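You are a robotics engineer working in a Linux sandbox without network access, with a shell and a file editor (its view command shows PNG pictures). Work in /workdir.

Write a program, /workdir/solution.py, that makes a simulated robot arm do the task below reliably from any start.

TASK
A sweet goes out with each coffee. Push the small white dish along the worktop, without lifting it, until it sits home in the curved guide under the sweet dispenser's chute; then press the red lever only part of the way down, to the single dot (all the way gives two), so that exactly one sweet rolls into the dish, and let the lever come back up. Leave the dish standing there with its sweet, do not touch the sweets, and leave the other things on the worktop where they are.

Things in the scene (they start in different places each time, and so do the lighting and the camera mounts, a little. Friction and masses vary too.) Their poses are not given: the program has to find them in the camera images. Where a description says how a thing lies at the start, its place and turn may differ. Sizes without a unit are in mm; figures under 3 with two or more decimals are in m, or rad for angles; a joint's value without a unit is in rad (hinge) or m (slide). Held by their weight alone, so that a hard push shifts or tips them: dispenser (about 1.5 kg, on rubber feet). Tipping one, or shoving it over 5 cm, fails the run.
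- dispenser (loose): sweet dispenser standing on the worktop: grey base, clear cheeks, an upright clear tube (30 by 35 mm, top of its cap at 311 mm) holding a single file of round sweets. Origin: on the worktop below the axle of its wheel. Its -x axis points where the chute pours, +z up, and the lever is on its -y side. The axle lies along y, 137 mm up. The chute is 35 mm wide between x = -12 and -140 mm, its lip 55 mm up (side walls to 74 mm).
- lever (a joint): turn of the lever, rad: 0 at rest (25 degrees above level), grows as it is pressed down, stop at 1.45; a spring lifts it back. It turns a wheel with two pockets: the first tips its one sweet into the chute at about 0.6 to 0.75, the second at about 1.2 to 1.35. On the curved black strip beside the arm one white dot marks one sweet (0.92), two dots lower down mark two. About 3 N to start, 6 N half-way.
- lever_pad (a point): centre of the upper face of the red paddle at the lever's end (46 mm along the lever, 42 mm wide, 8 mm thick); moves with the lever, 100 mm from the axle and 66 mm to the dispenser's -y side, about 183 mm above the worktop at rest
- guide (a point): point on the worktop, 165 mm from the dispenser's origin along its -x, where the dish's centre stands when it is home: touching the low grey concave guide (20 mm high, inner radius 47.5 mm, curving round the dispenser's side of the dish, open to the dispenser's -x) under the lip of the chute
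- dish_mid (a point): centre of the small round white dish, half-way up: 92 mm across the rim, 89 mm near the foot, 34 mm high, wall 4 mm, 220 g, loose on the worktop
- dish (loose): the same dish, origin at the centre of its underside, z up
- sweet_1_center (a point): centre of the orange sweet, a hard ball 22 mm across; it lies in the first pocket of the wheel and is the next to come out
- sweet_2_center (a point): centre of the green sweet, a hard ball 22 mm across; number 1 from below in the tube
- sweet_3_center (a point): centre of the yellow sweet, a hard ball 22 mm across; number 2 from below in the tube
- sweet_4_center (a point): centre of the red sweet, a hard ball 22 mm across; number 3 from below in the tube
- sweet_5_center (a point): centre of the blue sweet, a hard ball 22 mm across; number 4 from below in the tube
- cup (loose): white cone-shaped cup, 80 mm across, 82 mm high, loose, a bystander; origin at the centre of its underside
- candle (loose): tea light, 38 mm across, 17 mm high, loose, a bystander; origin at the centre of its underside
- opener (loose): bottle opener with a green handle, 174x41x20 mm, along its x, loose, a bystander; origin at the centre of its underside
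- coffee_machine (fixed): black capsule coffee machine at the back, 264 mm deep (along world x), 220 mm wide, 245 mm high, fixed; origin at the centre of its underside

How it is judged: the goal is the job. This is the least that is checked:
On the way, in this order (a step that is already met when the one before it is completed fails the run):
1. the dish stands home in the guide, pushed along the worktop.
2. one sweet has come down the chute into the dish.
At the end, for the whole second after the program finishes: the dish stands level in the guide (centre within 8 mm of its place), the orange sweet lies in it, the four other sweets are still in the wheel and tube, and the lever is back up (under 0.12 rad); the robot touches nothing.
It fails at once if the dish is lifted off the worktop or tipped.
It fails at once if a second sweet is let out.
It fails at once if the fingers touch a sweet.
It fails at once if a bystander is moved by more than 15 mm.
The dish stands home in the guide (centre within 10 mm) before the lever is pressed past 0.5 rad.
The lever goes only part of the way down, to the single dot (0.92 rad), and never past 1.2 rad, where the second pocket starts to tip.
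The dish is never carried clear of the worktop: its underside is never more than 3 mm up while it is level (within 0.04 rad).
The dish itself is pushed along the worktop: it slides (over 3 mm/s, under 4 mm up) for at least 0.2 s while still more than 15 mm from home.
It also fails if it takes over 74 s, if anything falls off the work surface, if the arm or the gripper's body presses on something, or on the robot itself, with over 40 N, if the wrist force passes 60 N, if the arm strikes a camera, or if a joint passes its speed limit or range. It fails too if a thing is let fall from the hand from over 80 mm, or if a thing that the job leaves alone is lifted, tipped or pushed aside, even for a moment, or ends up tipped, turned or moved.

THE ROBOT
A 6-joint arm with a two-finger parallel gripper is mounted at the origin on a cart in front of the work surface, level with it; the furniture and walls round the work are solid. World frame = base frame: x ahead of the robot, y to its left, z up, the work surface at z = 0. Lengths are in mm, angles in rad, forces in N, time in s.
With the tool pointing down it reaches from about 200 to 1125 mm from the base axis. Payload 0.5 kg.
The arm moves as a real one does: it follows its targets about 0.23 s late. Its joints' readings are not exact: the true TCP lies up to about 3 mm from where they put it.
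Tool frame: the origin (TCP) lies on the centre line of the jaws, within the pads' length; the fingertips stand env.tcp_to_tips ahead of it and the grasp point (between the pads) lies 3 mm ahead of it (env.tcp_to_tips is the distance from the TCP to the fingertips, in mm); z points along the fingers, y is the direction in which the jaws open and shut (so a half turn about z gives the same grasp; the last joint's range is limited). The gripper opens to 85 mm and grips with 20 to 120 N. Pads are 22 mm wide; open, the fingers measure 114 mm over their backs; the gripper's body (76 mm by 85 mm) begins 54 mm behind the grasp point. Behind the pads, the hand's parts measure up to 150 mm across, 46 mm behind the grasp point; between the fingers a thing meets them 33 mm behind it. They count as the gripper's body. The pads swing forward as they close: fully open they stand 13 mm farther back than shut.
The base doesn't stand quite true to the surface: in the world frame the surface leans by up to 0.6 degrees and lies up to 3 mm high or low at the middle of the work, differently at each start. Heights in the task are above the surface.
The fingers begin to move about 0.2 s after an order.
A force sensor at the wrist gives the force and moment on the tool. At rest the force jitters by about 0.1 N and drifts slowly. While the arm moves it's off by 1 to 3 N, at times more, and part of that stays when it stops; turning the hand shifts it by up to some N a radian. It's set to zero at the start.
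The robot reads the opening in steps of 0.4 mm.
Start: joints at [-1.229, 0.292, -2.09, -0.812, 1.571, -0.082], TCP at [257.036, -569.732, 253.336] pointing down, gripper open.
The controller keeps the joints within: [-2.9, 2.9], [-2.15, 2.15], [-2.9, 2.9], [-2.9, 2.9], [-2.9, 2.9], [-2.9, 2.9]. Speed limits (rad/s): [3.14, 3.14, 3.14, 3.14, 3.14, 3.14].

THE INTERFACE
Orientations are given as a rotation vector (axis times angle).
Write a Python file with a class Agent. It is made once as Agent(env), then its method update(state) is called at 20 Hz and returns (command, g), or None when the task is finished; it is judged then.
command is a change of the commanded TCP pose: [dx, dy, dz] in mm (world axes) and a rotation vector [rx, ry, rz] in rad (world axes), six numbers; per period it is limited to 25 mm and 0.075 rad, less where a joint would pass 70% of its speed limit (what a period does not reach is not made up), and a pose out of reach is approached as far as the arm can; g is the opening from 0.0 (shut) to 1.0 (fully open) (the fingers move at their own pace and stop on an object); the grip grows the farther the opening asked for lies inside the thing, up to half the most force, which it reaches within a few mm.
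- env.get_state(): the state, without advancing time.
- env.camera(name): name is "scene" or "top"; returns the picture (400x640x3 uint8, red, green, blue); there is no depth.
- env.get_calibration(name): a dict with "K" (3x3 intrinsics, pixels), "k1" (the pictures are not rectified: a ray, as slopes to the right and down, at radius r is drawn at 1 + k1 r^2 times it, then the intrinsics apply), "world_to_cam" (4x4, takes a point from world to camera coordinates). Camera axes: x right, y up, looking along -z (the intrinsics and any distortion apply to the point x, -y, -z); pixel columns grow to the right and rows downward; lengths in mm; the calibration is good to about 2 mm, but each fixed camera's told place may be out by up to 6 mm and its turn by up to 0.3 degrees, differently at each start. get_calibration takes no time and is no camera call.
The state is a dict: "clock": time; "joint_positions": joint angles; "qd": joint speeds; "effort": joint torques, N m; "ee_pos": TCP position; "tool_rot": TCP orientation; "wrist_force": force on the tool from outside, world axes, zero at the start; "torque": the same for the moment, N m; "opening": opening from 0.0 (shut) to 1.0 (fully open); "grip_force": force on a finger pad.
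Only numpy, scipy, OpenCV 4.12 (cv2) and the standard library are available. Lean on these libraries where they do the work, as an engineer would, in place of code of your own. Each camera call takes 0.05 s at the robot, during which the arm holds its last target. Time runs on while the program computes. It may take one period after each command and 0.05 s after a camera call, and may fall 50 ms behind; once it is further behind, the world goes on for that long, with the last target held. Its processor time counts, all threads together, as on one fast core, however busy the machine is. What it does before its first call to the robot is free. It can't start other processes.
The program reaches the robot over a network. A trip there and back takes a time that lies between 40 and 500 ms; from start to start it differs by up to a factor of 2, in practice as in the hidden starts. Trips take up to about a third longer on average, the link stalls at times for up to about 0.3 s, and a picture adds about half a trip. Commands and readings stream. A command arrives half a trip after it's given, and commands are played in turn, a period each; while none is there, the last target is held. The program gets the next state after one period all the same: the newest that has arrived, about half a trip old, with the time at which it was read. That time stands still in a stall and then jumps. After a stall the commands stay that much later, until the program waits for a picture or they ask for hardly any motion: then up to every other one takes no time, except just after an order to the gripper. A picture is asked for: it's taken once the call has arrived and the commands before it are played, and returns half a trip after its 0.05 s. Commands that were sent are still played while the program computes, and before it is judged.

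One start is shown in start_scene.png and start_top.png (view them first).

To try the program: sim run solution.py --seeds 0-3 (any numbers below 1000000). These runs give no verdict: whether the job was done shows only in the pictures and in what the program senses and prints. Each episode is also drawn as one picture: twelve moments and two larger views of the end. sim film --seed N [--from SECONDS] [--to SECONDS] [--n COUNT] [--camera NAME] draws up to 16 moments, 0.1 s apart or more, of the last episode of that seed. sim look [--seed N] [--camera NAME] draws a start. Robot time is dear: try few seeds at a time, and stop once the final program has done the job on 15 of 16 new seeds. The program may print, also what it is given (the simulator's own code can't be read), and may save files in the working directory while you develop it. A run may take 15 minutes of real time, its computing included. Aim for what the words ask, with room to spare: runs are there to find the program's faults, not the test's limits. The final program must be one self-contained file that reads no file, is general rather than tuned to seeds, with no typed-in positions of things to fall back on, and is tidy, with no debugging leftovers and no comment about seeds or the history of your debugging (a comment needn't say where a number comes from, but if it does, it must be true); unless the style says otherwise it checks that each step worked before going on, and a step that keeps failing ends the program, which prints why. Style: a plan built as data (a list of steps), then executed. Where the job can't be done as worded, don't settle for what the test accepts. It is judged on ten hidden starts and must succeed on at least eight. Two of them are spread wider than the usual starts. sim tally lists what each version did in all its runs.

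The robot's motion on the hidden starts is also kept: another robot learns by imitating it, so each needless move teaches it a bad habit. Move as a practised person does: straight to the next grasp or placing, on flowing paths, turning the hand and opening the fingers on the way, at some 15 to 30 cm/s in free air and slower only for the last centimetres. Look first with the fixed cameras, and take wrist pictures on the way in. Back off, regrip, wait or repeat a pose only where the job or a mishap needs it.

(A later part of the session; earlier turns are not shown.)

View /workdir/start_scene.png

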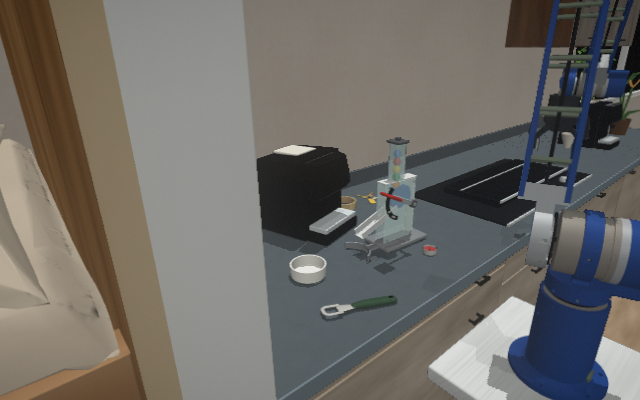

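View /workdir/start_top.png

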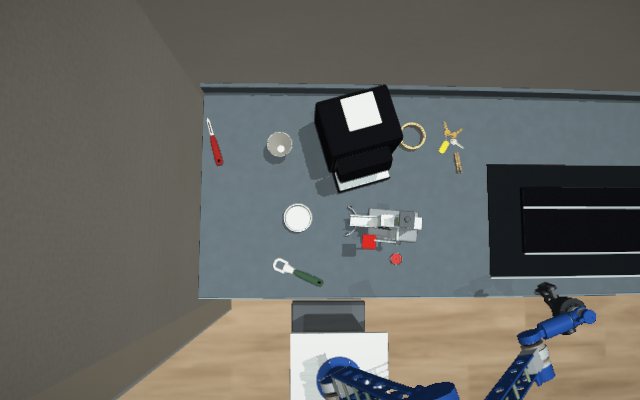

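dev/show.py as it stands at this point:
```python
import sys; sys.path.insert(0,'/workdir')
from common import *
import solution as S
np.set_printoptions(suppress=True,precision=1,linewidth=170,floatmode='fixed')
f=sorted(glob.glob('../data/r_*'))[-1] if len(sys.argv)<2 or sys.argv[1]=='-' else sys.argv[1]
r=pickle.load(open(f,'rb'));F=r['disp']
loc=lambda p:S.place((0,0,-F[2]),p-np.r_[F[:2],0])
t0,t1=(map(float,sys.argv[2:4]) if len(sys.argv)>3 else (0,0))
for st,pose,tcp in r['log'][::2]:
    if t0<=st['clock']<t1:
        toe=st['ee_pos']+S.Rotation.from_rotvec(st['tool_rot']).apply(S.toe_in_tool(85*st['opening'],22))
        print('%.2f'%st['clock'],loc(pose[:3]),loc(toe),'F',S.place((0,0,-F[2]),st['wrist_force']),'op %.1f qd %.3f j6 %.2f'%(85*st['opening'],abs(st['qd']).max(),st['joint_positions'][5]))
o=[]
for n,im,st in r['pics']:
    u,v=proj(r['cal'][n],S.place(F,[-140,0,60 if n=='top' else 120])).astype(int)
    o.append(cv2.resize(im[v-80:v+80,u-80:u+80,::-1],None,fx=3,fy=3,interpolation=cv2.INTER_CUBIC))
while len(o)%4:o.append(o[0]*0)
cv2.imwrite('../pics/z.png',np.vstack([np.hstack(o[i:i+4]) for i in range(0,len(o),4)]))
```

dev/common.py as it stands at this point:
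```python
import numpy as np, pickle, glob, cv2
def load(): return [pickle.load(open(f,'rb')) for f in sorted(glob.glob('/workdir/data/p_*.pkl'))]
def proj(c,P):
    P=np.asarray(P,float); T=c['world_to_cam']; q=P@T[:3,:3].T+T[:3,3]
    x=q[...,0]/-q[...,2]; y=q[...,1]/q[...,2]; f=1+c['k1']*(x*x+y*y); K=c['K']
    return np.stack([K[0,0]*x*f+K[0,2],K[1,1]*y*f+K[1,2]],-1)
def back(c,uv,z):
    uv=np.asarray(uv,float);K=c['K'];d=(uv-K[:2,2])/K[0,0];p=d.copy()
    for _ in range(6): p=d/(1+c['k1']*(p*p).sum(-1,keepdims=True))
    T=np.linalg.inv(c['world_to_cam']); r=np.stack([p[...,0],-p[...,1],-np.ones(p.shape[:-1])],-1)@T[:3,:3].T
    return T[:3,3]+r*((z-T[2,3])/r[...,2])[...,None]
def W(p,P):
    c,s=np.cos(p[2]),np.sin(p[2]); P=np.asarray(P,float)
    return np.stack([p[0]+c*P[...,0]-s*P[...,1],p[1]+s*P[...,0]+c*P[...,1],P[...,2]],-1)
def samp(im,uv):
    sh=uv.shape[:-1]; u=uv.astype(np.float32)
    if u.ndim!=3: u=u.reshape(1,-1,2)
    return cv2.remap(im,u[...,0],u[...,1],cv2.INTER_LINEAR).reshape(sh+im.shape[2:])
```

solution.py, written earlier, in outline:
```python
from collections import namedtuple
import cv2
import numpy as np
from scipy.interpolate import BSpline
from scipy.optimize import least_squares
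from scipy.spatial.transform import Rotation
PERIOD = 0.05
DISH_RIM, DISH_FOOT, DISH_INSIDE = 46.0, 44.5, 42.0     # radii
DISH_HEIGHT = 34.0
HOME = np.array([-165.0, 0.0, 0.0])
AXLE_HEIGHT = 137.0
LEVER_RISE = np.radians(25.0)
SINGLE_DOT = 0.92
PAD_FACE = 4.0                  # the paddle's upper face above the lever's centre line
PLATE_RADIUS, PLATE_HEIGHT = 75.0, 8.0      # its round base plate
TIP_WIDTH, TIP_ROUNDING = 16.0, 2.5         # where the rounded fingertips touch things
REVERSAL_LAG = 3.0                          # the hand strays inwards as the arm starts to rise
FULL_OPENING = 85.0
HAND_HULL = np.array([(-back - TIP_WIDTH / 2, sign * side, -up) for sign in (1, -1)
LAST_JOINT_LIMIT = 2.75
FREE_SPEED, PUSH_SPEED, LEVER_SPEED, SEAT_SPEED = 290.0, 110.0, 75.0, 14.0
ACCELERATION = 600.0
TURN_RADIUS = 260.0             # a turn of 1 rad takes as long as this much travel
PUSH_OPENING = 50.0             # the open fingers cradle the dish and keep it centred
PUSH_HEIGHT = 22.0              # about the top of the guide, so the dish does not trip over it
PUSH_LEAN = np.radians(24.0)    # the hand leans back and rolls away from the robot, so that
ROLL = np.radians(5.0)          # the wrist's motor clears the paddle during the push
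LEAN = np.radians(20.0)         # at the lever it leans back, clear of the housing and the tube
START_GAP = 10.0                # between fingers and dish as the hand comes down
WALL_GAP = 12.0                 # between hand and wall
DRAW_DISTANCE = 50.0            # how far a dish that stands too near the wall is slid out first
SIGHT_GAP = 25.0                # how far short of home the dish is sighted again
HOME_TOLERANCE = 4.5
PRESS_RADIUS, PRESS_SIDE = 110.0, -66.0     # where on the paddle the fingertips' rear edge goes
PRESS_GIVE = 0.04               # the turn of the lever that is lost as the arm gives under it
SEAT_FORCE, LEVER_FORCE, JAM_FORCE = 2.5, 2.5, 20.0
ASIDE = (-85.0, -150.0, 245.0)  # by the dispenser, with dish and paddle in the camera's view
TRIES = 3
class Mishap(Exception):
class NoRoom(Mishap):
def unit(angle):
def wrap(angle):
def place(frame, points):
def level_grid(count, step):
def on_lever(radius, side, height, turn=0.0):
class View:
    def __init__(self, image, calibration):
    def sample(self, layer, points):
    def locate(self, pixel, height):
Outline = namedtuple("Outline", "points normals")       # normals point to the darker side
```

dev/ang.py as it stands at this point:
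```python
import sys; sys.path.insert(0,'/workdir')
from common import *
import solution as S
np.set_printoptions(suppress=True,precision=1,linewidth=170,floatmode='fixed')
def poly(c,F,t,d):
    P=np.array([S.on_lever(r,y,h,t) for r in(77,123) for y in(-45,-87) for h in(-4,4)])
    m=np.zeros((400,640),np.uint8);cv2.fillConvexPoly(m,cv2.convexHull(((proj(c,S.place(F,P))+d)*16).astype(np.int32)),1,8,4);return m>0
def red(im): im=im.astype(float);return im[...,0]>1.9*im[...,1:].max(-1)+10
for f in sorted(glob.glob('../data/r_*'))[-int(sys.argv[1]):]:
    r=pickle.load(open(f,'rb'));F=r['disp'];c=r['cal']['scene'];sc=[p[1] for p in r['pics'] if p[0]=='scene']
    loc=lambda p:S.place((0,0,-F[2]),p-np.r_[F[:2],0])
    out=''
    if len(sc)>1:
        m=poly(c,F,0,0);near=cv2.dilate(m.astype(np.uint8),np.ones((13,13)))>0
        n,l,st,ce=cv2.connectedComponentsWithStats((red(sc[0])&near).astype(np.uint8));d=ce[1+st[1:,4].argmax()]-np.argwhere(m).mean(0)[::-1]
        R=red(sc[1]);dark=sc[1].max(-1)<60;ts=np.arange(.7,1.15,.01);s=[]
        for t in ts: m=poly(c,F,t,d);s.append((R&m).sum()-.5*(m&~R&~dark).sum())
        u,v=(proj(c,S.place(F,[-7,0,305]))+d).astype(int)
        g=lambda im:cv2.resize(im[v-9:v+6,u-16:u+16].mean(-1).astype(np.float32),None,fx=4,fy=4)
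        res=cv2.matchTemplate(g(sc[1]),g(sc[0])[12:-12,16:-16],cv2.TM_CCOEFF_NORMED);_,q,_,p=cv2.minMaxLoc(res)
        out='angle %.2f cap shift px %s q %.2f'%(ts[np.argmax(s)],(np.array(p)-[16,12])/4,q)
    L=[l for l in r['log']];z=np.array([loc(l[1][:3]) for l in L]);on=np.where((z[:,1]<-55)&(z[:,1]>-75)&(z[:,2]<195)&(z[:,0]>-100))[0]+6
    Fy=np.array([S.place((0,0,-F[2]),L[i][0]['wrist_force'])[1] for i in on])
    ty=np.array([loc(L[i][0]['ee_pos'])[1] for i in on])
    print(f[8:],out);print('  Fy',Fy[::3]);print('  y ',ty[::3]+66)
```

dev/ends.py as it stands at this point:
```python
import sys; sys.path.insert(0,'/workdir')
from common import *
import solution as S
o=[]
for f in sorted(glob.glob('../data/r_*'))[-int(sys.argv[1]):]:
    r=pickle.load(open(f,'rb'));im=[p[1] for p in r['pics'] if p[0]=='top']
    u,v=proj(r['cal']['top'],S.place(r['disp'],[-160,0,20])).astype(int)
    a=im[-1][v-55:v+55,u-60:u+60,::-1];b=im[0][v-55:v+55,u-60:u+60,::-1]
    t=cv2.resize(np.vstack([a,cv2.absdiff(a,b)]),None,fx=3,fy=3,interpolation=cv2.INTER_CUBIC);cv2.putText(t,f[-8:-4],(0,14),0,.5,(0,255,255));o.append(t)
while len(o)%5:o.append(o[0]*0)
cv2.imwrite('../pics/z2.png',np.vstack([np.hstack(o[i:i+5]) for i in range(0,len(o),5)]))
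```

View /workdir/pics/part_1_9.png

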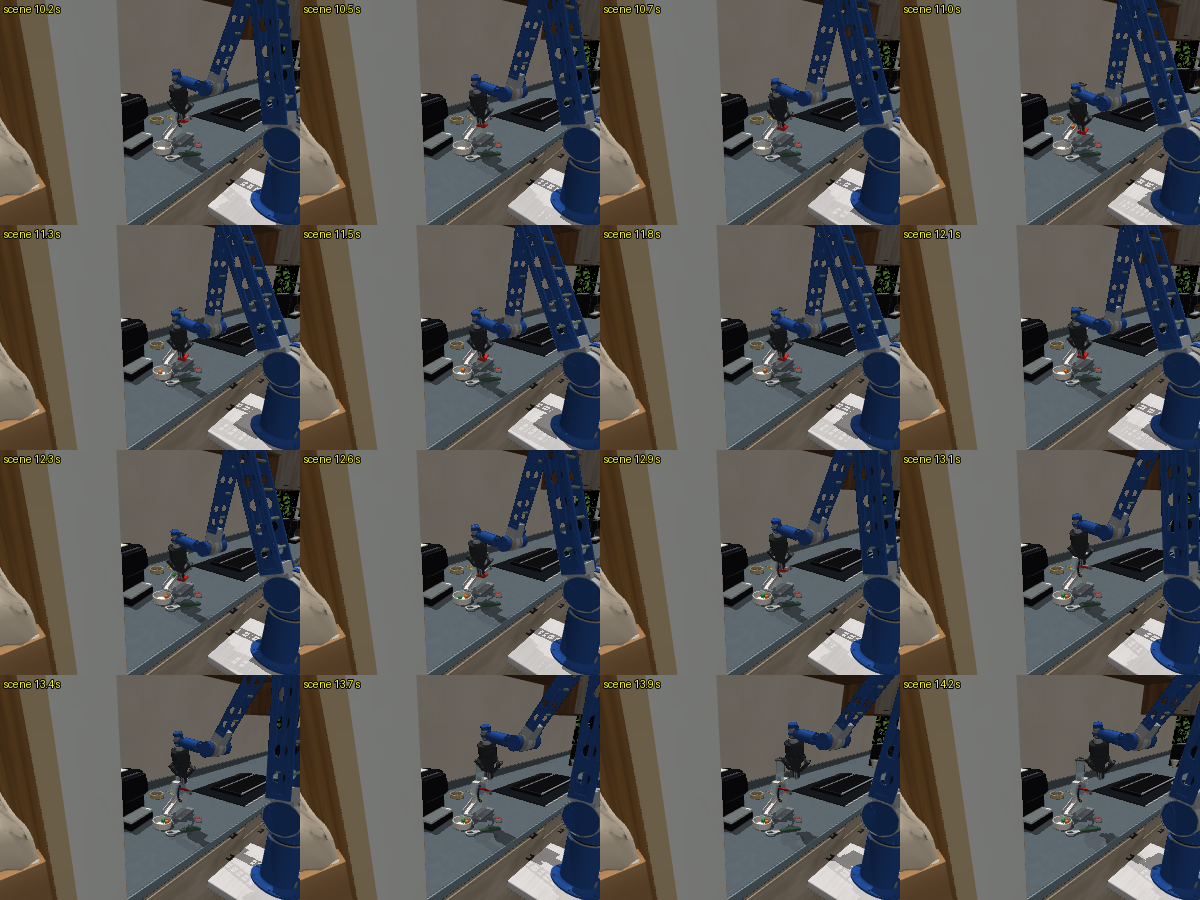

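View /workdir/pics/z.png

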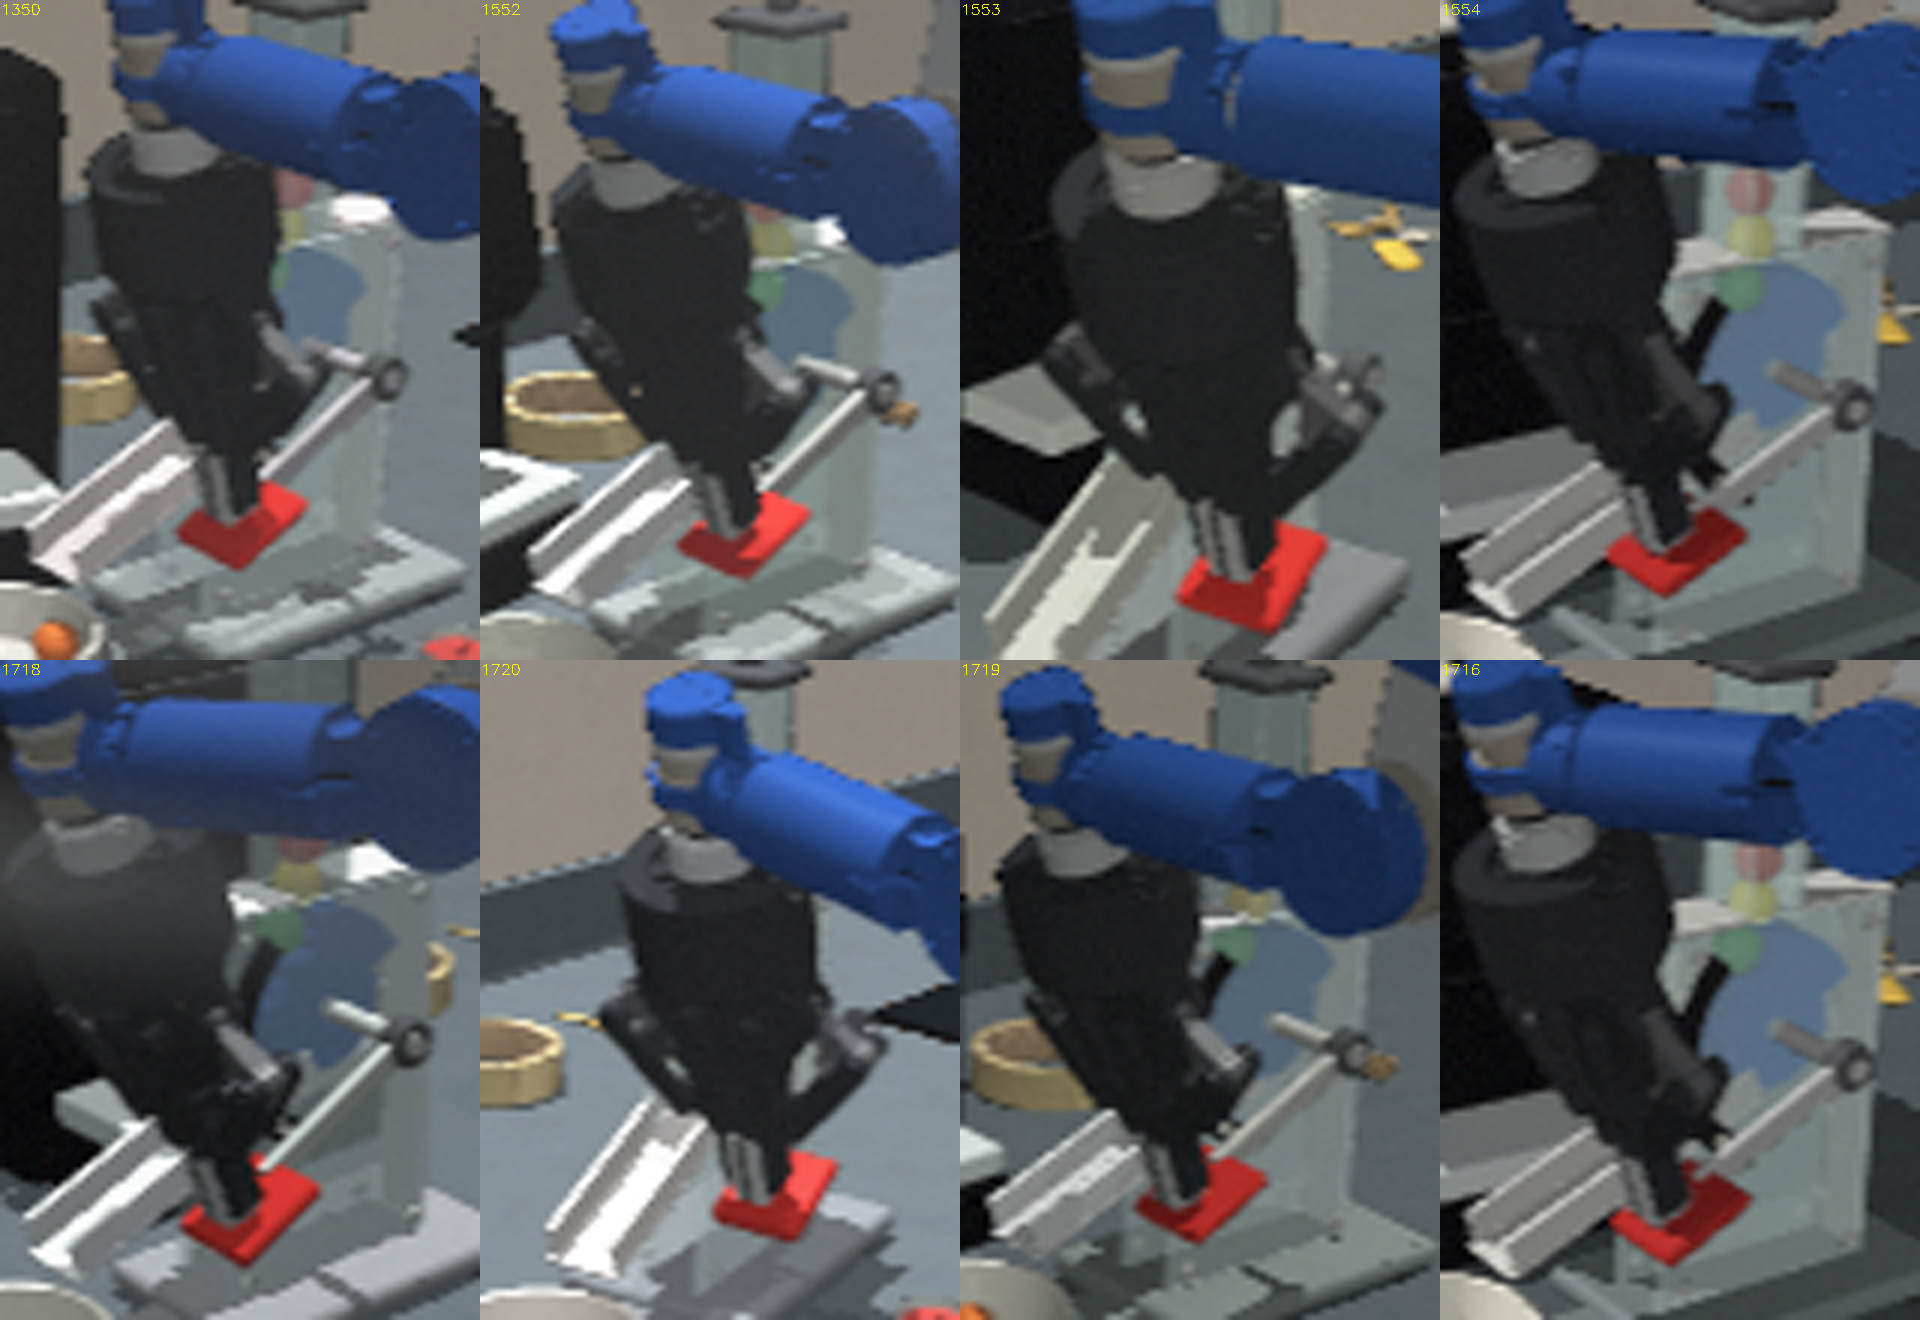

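```bash
cd /workdir/dev; python3 show.py ../data/r_1799218767_1716.pkl 12.0 14.6 | cut -c1-80; cd ..; sim film --seed 11 --from 13.5 --to 13.6 --n 2;  sim film --seed 11 --from 13.5 --to 13.5 --n 1; python3 -c "
import cv2,glob
for f in sorted(glob.glob('pics/part_*')): print(f,cv2.imread(f).shape)"
```

```text
12.02 [-94.0 -66.0 129.3] [-92.3 -64.3 157.1] F [-0.3  2.6  4.2] op -0.0 qd 0.21
12.12 [-92.9 -66.0 122.0] [-93.1 -64.3 149.9] F [-0.5  3.1  5.0] op -0.0 qd 0.21
12.22 [-91.3 -66.0 114.9] [-93.5 -64.4 142.6] F [-0.0  3.1  4.5] op -0.0 qd 0.22
12.32 [-89.2 -66.0 107.8] [-93.4 -64.4 135.3] F [0.8 4.4 4.3] op -0.0 qd 0.232 j
12.41 [-86.7 -66.0 100.9] [-93.2 -65.1 128.4] F [0.9 3.9 5.6] op -0.0 qd 0.219 j
12.51 [-84.7 -66.0  95.7] [-92.8 -66.0 120.8] F [1.7 2.4 5.0] op -0.0 qd 0.239 j
12.62 [-84.4 -66.0  95.0] [-91.2 -66.1 113.1] F [1.2 2.7 5.5] op -0.0 qd 0.248 j
12.72 [-84.4 -66.0  95.0] [-89.3 -66.0 106.3] F [0.6 3.2 5.4] op 0.0 qd 0.222 j6
12.82 [-84.4 -66.0  95.0] [-87.5 -66.1 101.1] F [0.6 3.3 6.6] op -0.0 qd 0.139 j
12.92 [-84.4 -66.0  95.0] [-86.4 -66.1  98.2] F [0.9 2.6 6.5] op -0.0 qd 0.069 j
13.11 [-85.5 -65.0  97.0] [-85.9 -66.3  96.4] F [0.0 2.6 6.8] op -0.0 qd 0.016 j
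13.28 [-87.0 -64.0 100.1] [-85.9 -66.4  96.0] F [-0.4  2.3  6.5] op -0.0 qd 0.00
13.38 [-88.5 -63.3 103.9] [-85.9 -66.4  96.0] F [-0.3  2.3  6.4] op -0.0 qd 0.00
13.48 [-90.2 -63.1 108.6] [-85.9 -66.4  96.0] F [-0.1  2.5  6.5] op -0.0 qd 0.02
13.58 [-91.8 -63.1 114.5] [-85.7 -67.3  95.4] F [-1.4  4.7  5.9] op -0.0 qd 0.10
13.68 [-93.3 -63.1 121.4] [-86.0 -67.4  96.2] F [-2.6  4.0  4.6] op 0.0 qd 0.139
13.78 [-94.5 -63.1 128.6] [-87.1 -67.3  99.1] F [-4.8  3.5  3.8] op 0.0 qd 0.162
13.88 [-95.1 -63.3 136.0] [-88.5 -67.5 103.4] F [-4.9  3.5  3.5] op 0.0 qd 0.200
13.98 [-95.2 -63.7 143.3] [-90.0 -67.7 108.9] F [-4.9  2.9  3.3] op 0.0 qd 0.213
14.09 [-94.8 -64.2 150.6] [-91.3 -68.0 115.9] F [-5.0  1.3  3.6] op 0.0 qd 0.234
14.18 [-93.8 -64.8 157.9] [-92.3 -68.0 122.9] F [-4.5  0.2  3.3] op 0.0 qd 0.256
14.29 [-92.4 -65.3 165.1] [-93.2 -67.7 132.7] F [-3.6 -2.5  3.7] op -0.0 qd 0.23
14.38 [-90.5 -65.7 172.3] [-93.0 -67.1 141.3] F [-0.7 -2.5  3.4] op -0.0 qd 0.22
14.48 [-88.0 -66.0 179.9] [-92.6 -66.7 150.2] F [ 0.5 -2.5  3.6] op -0.0 qd 0.21
14.58 [-85.0 -66.0 188.7] [-92.0 -66.4 158.7] F [ 2.9 -1.6  2.9] op -0.0 qd 0.19
picture: /workdir/pics/part_2_11.png
picture: /workdir/pics/part_3_11.png
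pics/part_0_4.png (600, 1200, 3)
pics/part_1_9.png (900, 1200, 3)
pics/part_2_11.png (450, 1200, 3)
pics/part_3_11.png (450, 1200, 3)
```

```bash
cd /workdir; cat > dev/strip.py <<'E'
import sys,subprocess,cv2,numpy as np
seed=sys.argv[1];u,v=int(sys.argv[2]),int(sys.argv[3]);ts=list(map(float,sys.argv[4:]));o=[]
for a,b in zip(ts[::2],ts[1::2]):
    p=subprocess.run(f'sim film --seed {seed} --from {a} --to {b} --n 2',shell=True,capture_output=True,text=True).stdout.split()[-1]
    im=cv2.imread(p)
    for k,t in((0,a),(600,b)):
        c=cv2.resize(im[v-40:v+40,k+u-30:k+u+30],None,fx=7,fy=7,interpolation=cv2.INTER_CUBIC);cv2.putText(c,str(t),(0,14),0,.5,(0,255,255));o.append(c)
cv2.imwrite('/workdir/pics/z.png',np.vstack([np.hstack(o[i:i+4]) for i in range(0,len(o),4)]))
E
true
```

View /workdir/pics/part_2_11.png

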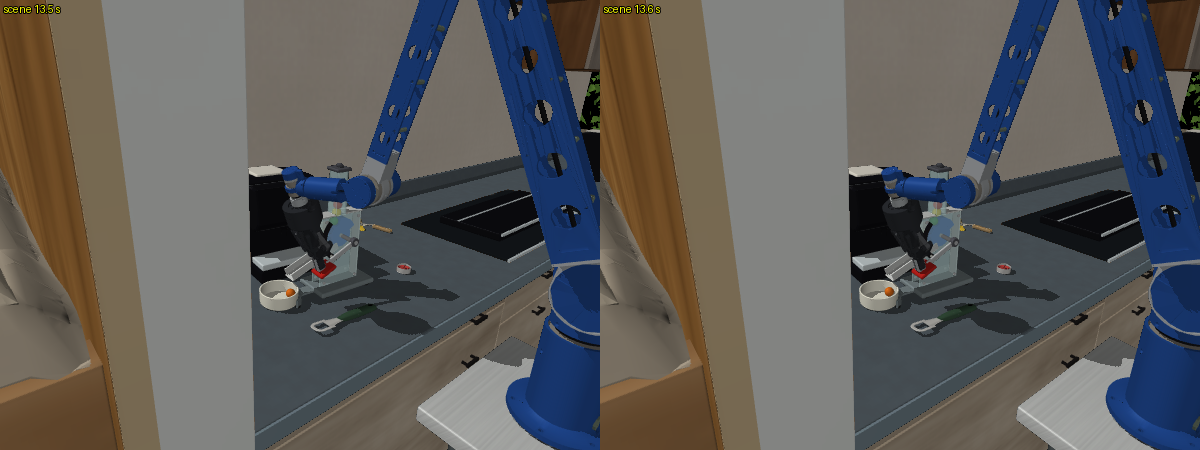

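```bash
cd /workdir; sed -i 's/im\[v-40:v+40,k+u-30:k+u+30\],None,fx=7,fy=7/im[v-30:v+30,k+u-25:k+u+25],None,fx=9,fy=9/' dev/strip.py; python3 dev/strip.py 11 335 225 12.3 12.5 12.6 12.7 12.9 13.5 13.8 13.9 14.0 14.1 14.2 14.3
```

View /workdir/pics/z.png

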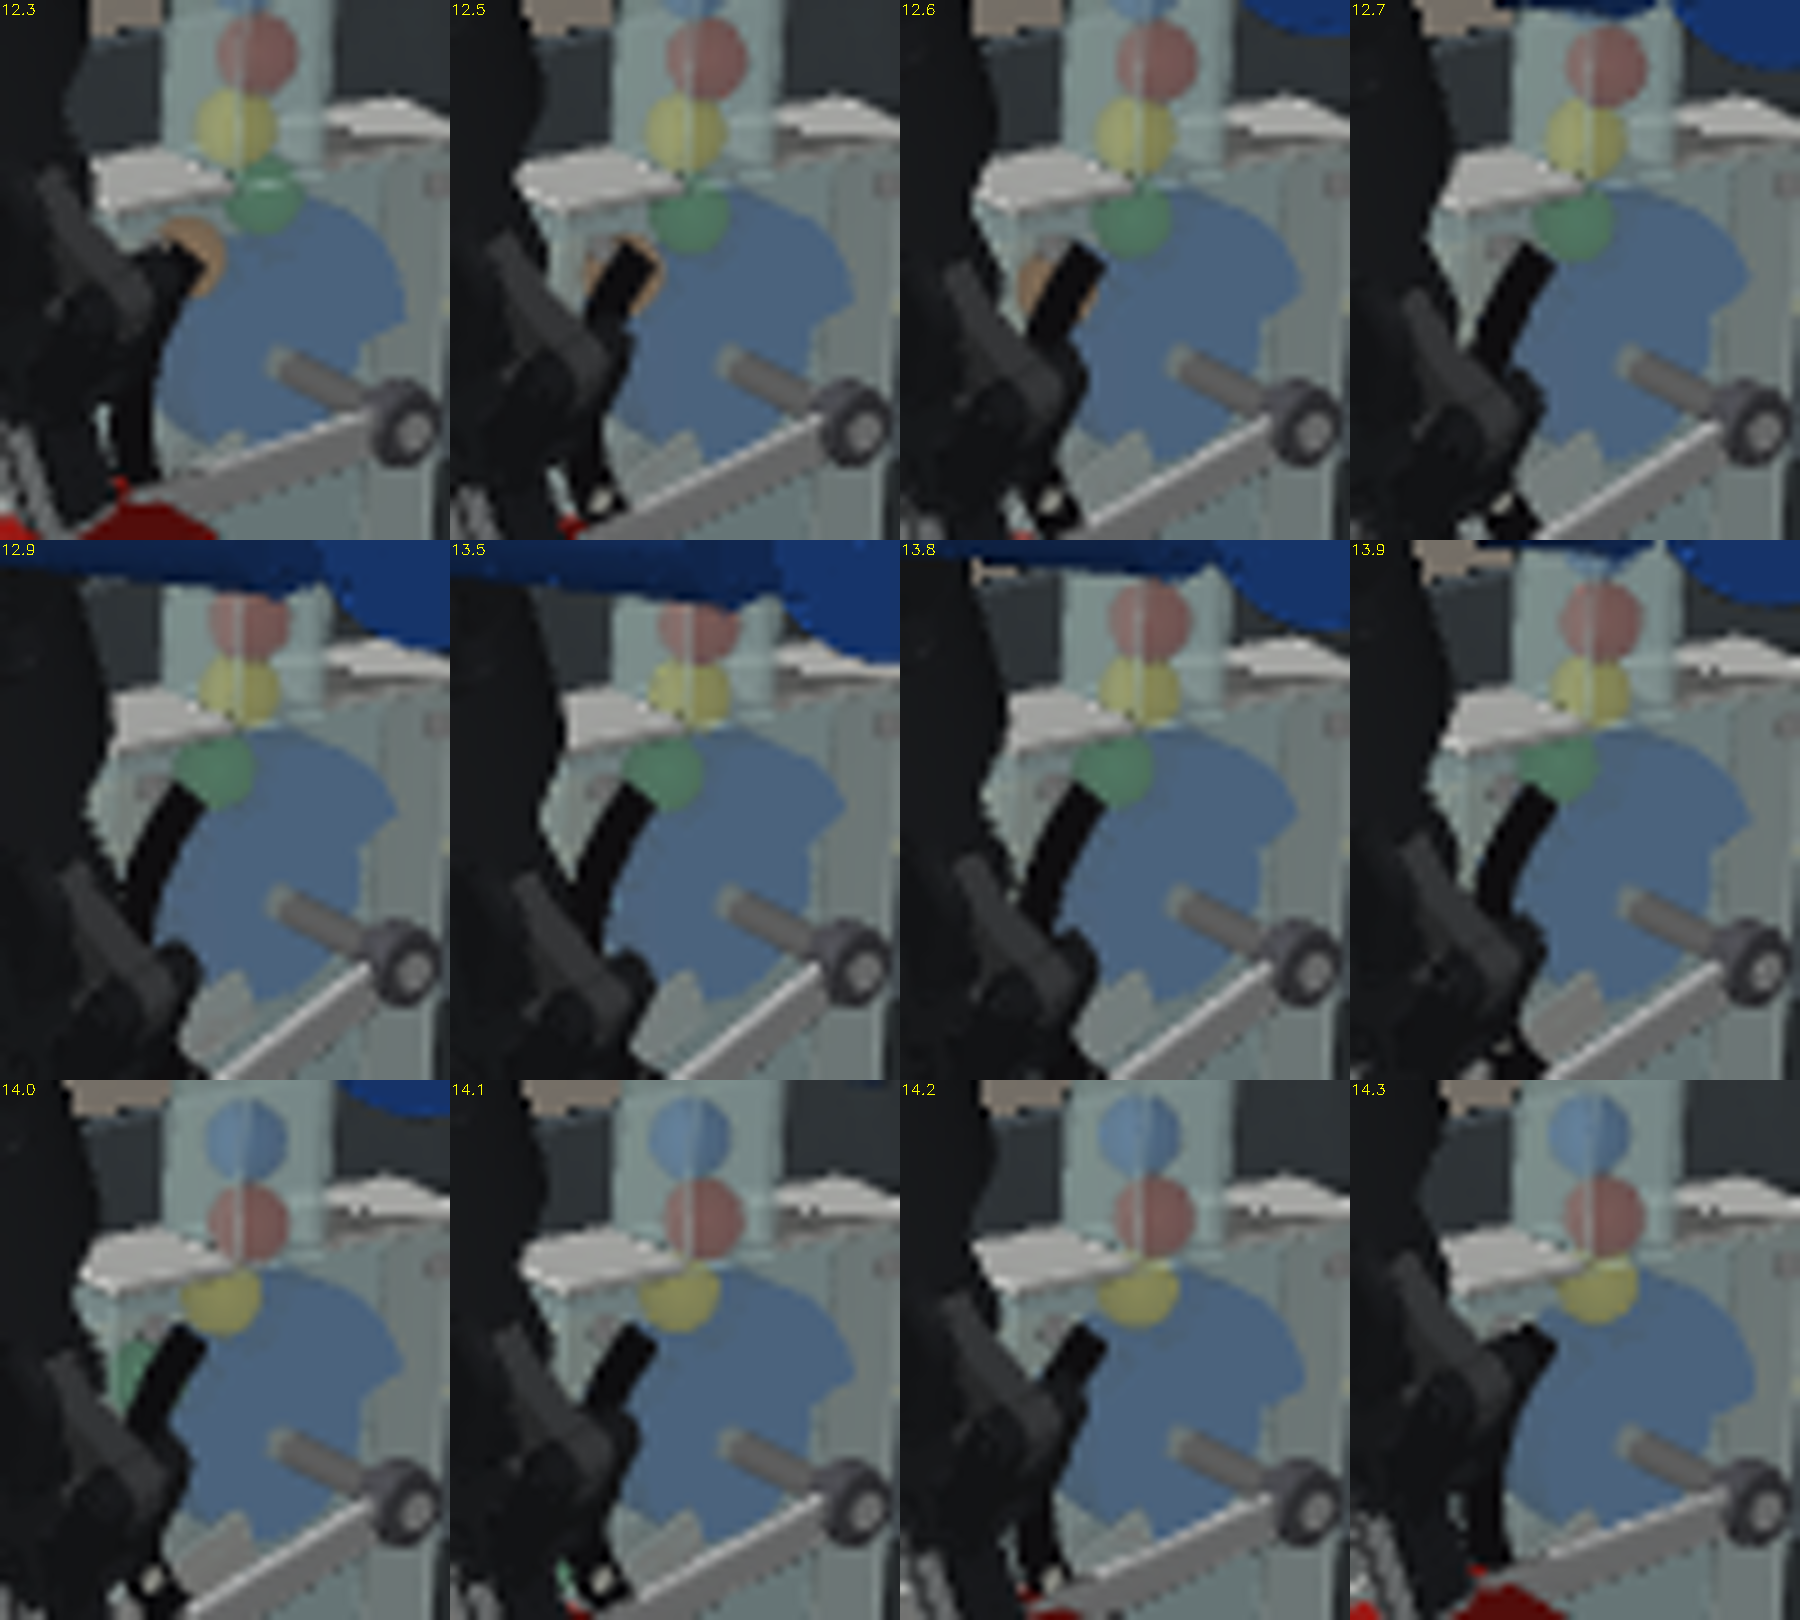

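```bash
cd /workdir; cat > dev/exp.sh <<'E'
# usage: exp.sh seeds depth release_speed
cd /workdir; cat solution.py dev/tail.py > dev/logged.py
cat >> dev/logged.py <<F
SINGLE_DOT=$2; PRESS_GIVE=0.04
def _rel(self):
    out = unit(np.arctan2(self.hand.pose[1], self.hand.pose[0])); ks=[]
    for f,o in [(.95,1),(.78,1),(.6,1),(.4,.5),(.2,0),(0,0)]:
        p=self.on_paddle(f*SINGLE_DOT,0,$3); ks.append(moved(p,p[TOE]+o*REVERSAL_LAG*out,$3 if f>.5 else max($3,75)))
    global ACCELERATION
    if $3>200: ACCELERATION=3000.
    return self.hand.glide([*ks,self.on_paddle(0,40,200),self.by_dispenser(ASIDE,0,FREE_SPEED)],force_limit=40)
_cs=Job.check_served
def _c2(s):
    try: _cs(s)
    finally: s.env.camera("scene")
PLAN[7]=PLAN[7]._replace(action=_rel,check=_c2)
F
sim run dev/logged.py --seeds $1 | grep -E "seed.*ran|lever|Could|/data|Error"
E
cat > dev/tube.py <<'E'
import sys; sys.path.insert(0,'/workdir')
from common import *
import solution as S
o=[]
for f in sorted(glob.glob('../data/r_*'))[-int(sys.argv[1]):]:
    r=pickle.load(open(f,'rb'));im=[p[1] for p in r['pics'] if p[0]=='top'];sc=[p[1] for p in r['pics'] if p[0]=='scene']
    u,v=proj(r['cal']['top'],S.place(r['disp'],[-160,0,20])).astype(int);a=im[-1][v-25:v+25,u-25:u+25,::-1]
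    u,v=proj(r['cal']['scene'],S.place(r['disp'],[-7,0,215])).astype(int);b=sc[-1][v-30:v+30,u-25:u+25,::-1];c=sc[1][v-15:v+35,u-25:u+25,::-1]
    t=cv2.resize(np.vstack([a,c,b]),None,fx=4,fy=4,interpolation=cv2.INTER_CUBIC);cv2.putText(t,f[-8:-4],(0,14),0,.5,(0,255,255));o.append(t)
n=min(len(o),9)
while len(o)%n:o.append(o[0]*0)
cv2.imwrite('../pics/z2.png',np.vstack([np.hstack(o[i:i+n]) for i in range(0,len(o),n)]))
E
bash dev/exp.sh 11,19 0.92 290; bash dev/exp.sh 11,19 0.92 20; bash dev/exp.sh 11,19 0.82 60; cd dev; python3 ang.py 6 | grep angle; python3 tube.py 6
```

View /workdir/pics/z2.png

```text
seed 11: ran (15.83 s, 0.12 s of it while the program computed)
    lever 0.928 [ 3.3 -0.8  6.1]
    /workdir/data/r_1799219103_2060.pkl
seed 19: ran (14.92 s, 0.05 s of it while the program computed)
    lever 0.925 [ 2.  -0.2  6.8]
    /workdir/data/r_1799219096_2061.pkl
seed 11: ran (19.08 s, 0.12 s of it while the program computed)
    lever 0.928 [ 3.3 -0.8  6.1]
    /workdir/data/r_1799219162_2099.pkl
seed 19: ran (18.24 s, 0.05 s of it while the program computed)
    lever 0.925 [ 2.  -0.2  6.8]
    /workdir/data/r_1799219156_2100.pkl
seed 11: ran (17.28 s, 0.12 s of it while the program computed)
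    lever 0.832 [2.9 3.1 3.9]
    /workdir/data/r_1799219216_2138.pkl
seed 19: ran (16.41 s, 0.05 s of it while the program computed)
    lever 0.823 [ 1.5 -1.7  7. ]
    /workdir/data/r_1799219225_2139.pkl
r_1799219096_2061.pkl angle 0.88 cap shift px [0.2 0.0] q 0.99
r_1799219103_2060.pkl angle 0.88 cap shift px [0.2 0.0] q 0.99
r_1799219156_2100.pkl angle 0.88 cap shift px [0.2 0.0] q 0.99
r_1799219162_2099.pkl angle 0.88 cap shift px [0.2 0.0] q 0.99
r_1799219216_2138.pkl angle 0.78 cap shift px [0.2 0.0] q 0.98
r_1799219225_2139.pkl angle 0.79 cap shift px [0.2 0.0] q 0.99
```

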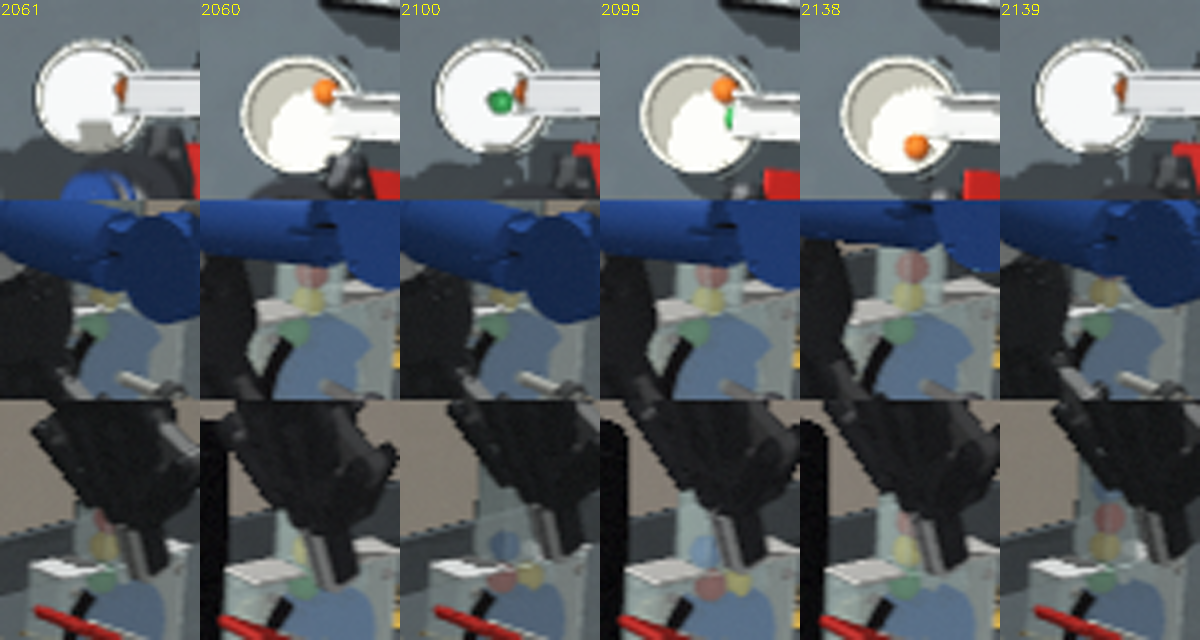

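```bash
cd /workdir/dev; sed -i 's/\[::2\]:/[::int(sys.argv[4]) if len(sys.argv)>4 else 2]:/' show.py; python3 show.py ../data/r_1799219103_2060.pkl 12.9 14.4 1| cut -c1-80; cd ..;  bash dev/exp.sh 11,12 1.02 290; bash dev/exp.sh 11,12 0.95 130; bash dev/exp.sh 7,12 0.95 290; cd dev; python3 ang.py 6 | grep angle; python3 tube.py 6
```

View /workdir/pics/z2.png

```text
12.93 [-83.6 -66.0  93.3] [-86.2 -66.0  97.8] F [0.7 2.9 6.5] op -0.0 qd 0.101 j
12.97 [-83.6 -66.0  93.3] [-85.7 -66.0  96.6] F [0.9 3.3 6.6] op -0.0 qd 0.070 j
13.03 [-85.2 -65.0  96.3] [-85.4 -66.0  95.8] F [1.2 3.2 7.0] op -0.0 qd 0.049 j
13.31 [-89.2 -63.2 105.7] [-85.2 -66.3  94.5] F [1.3 2.8 7.4] op -0.0 qd 0.003 j
13.35 [-92.9 -63.1 119.2] [-85.2 -66.3  94.5] F [1.0 2.6 7.1] op -0.0 qd 0.001 j
13.39 [-94.9 -63.2 133.0] [-85.2 -66.3  94.5] F [0.9 2.7 7.2] op -0.0 qd 0.002 j
13.45 [-95.0 -64.0 146.9] [-85.2 -66.3  94.5] F [0.9 2.6 7.2] op -0.0 qd 0.000 j
13.50 [-93.3 -65.0 160.8] [-85.1 -66.8  94.2] F [-1.3  5.1  5.8] op -0.0 qd 0.21
13.55 [-89.9 -65.8 174.3] [-85.4 -68.2  95.3] F [-2.9  4.1  3.4] op 0.0 qd 0.428
13.60 [-85.3 -66.0 187.5] [-86.7 -68.8  99.7] F [-4.3  2.1  2.5] op 0.0 qd 0.563
13.65 [-83.4 -66.0 200.8] [-88.4 -69.3 107.1] F [-4.4  1.5  2.1] op 0.0 qd 0.661
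13.70 [-83.0 -66.0 212.4] [-89.0 -70.2 116.3] F [-1.1 -0.0  0.4] op 0.0 qd 0.728
13.75 [-83.1 -69.7 220.6] [-88.7 -71.4 126.7] F [ 0.4 -0.7 -0.2] op 0.0 qd 0.718
13.80 [-83.3 -78.7 227.0] [-88.8 -71.6 138.7] F [-4.1 -1.4  3.8] op -0.0 qd 0.69
13.85 [-83.5 -88.9 231.4] [-88.6 -71.6 151.5] F [-1.0 -0.7  3.5] op -0.0 qd 0.74
13.90 [-83.8 -99.9 234.9] [-87.1 -71.7 164.2] F [2.3 1.0 2.0] op -0.0 qd 0.726 j
13.95 [ -84.1 -111.4  237.9] [-85.9 -72.2 176.3] F [2.3 1.2 1.4] op 0.0 qd 0.663
14.00 [ -84.4 -123.5  240.5] [-85.1 -73.7 187.4] F [1.1 1.6 1.9] op 0.0 qd 0.592
14.05 [ -84.7 -136.3  242.8] [-84.2 -77.0 197.3] F [-1.5 -0.5  1.4] op 0.0 qd 0.
14.10 [ -84.9 -146.5  244.5] [-83.1 -81.4 206.2] F [-0.1 -0.5  0.7] op 0.0 qd 0.
14.15 [ -85.0 -150.0  245.0] [-82.9 -86.6 214.4] F [0.3 0.5 0.5] op 0.0 qd 0.505
14.20 [ -85.0 -150.0  245.0] [-82.9 -94.5 220.6] F [0.5 0.4 0.6] op 0.0 qd 0.501
seed 11: ran (15.97 s, 0.12 s of it while the program computed)
    lever 1.033 [2.3 1.5 5.8]
    /workdir/data/r_1799219322_2221.pkl
seed 12: ran (15.55 s, 0.12 s of it while the program computed)
    lever 1.013 [0.9 1.2 6.9]
    /workdir/data/r_1799219309_2223.pkl
seed 11: ran (16.88 s, 0.12 s of it while the program computed)
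    lever 0.957 [ 2.9 -0.4  6.3]
    /workdir/data/r_1799219410_2261.pkl
seed 12: ran (16.37 s, 0.13 s of it while the program computed)
    lever 0.947 [1.1 0.9 6.7]
    /workdir/data/r_1799219397_2262.pkl
seed 7: ran (14.45 s, 0.07 s of it while the program computed)
    lever 0.963 [ 0.8 -2.   7.2]
    /workdir/data/r_1799219485_2301.pkl
seed 12: ran (15.41 s, 0.07 s of it while the program computed)
    lever 0.947 [1.1 0.9 6.7]
    /workdir/data/r_1799219484_2302.pkl
r_1799219309_2223.pkl angle 0.98 cap shift px [0.0 0.0] q 0.99
r_1799219322_2221.pkl angle 0.97 cap shift px [0.2 0.0] q 0.99
r_1799219397_2262.pkl angle 0.93 cap shift px [0.0 0.0] q 0.99
r_1799219410_2261.pkl angle 0.89 cap shift px [0.2 0.0] q 0.99
r_1799219484_2302.pkl angle 0.93 cap shift px [0.0 0.0] q 0.99
r_1799219485_2301.pkl angle 0.93 cap shift px [0.2 0.0] q 0.96
```

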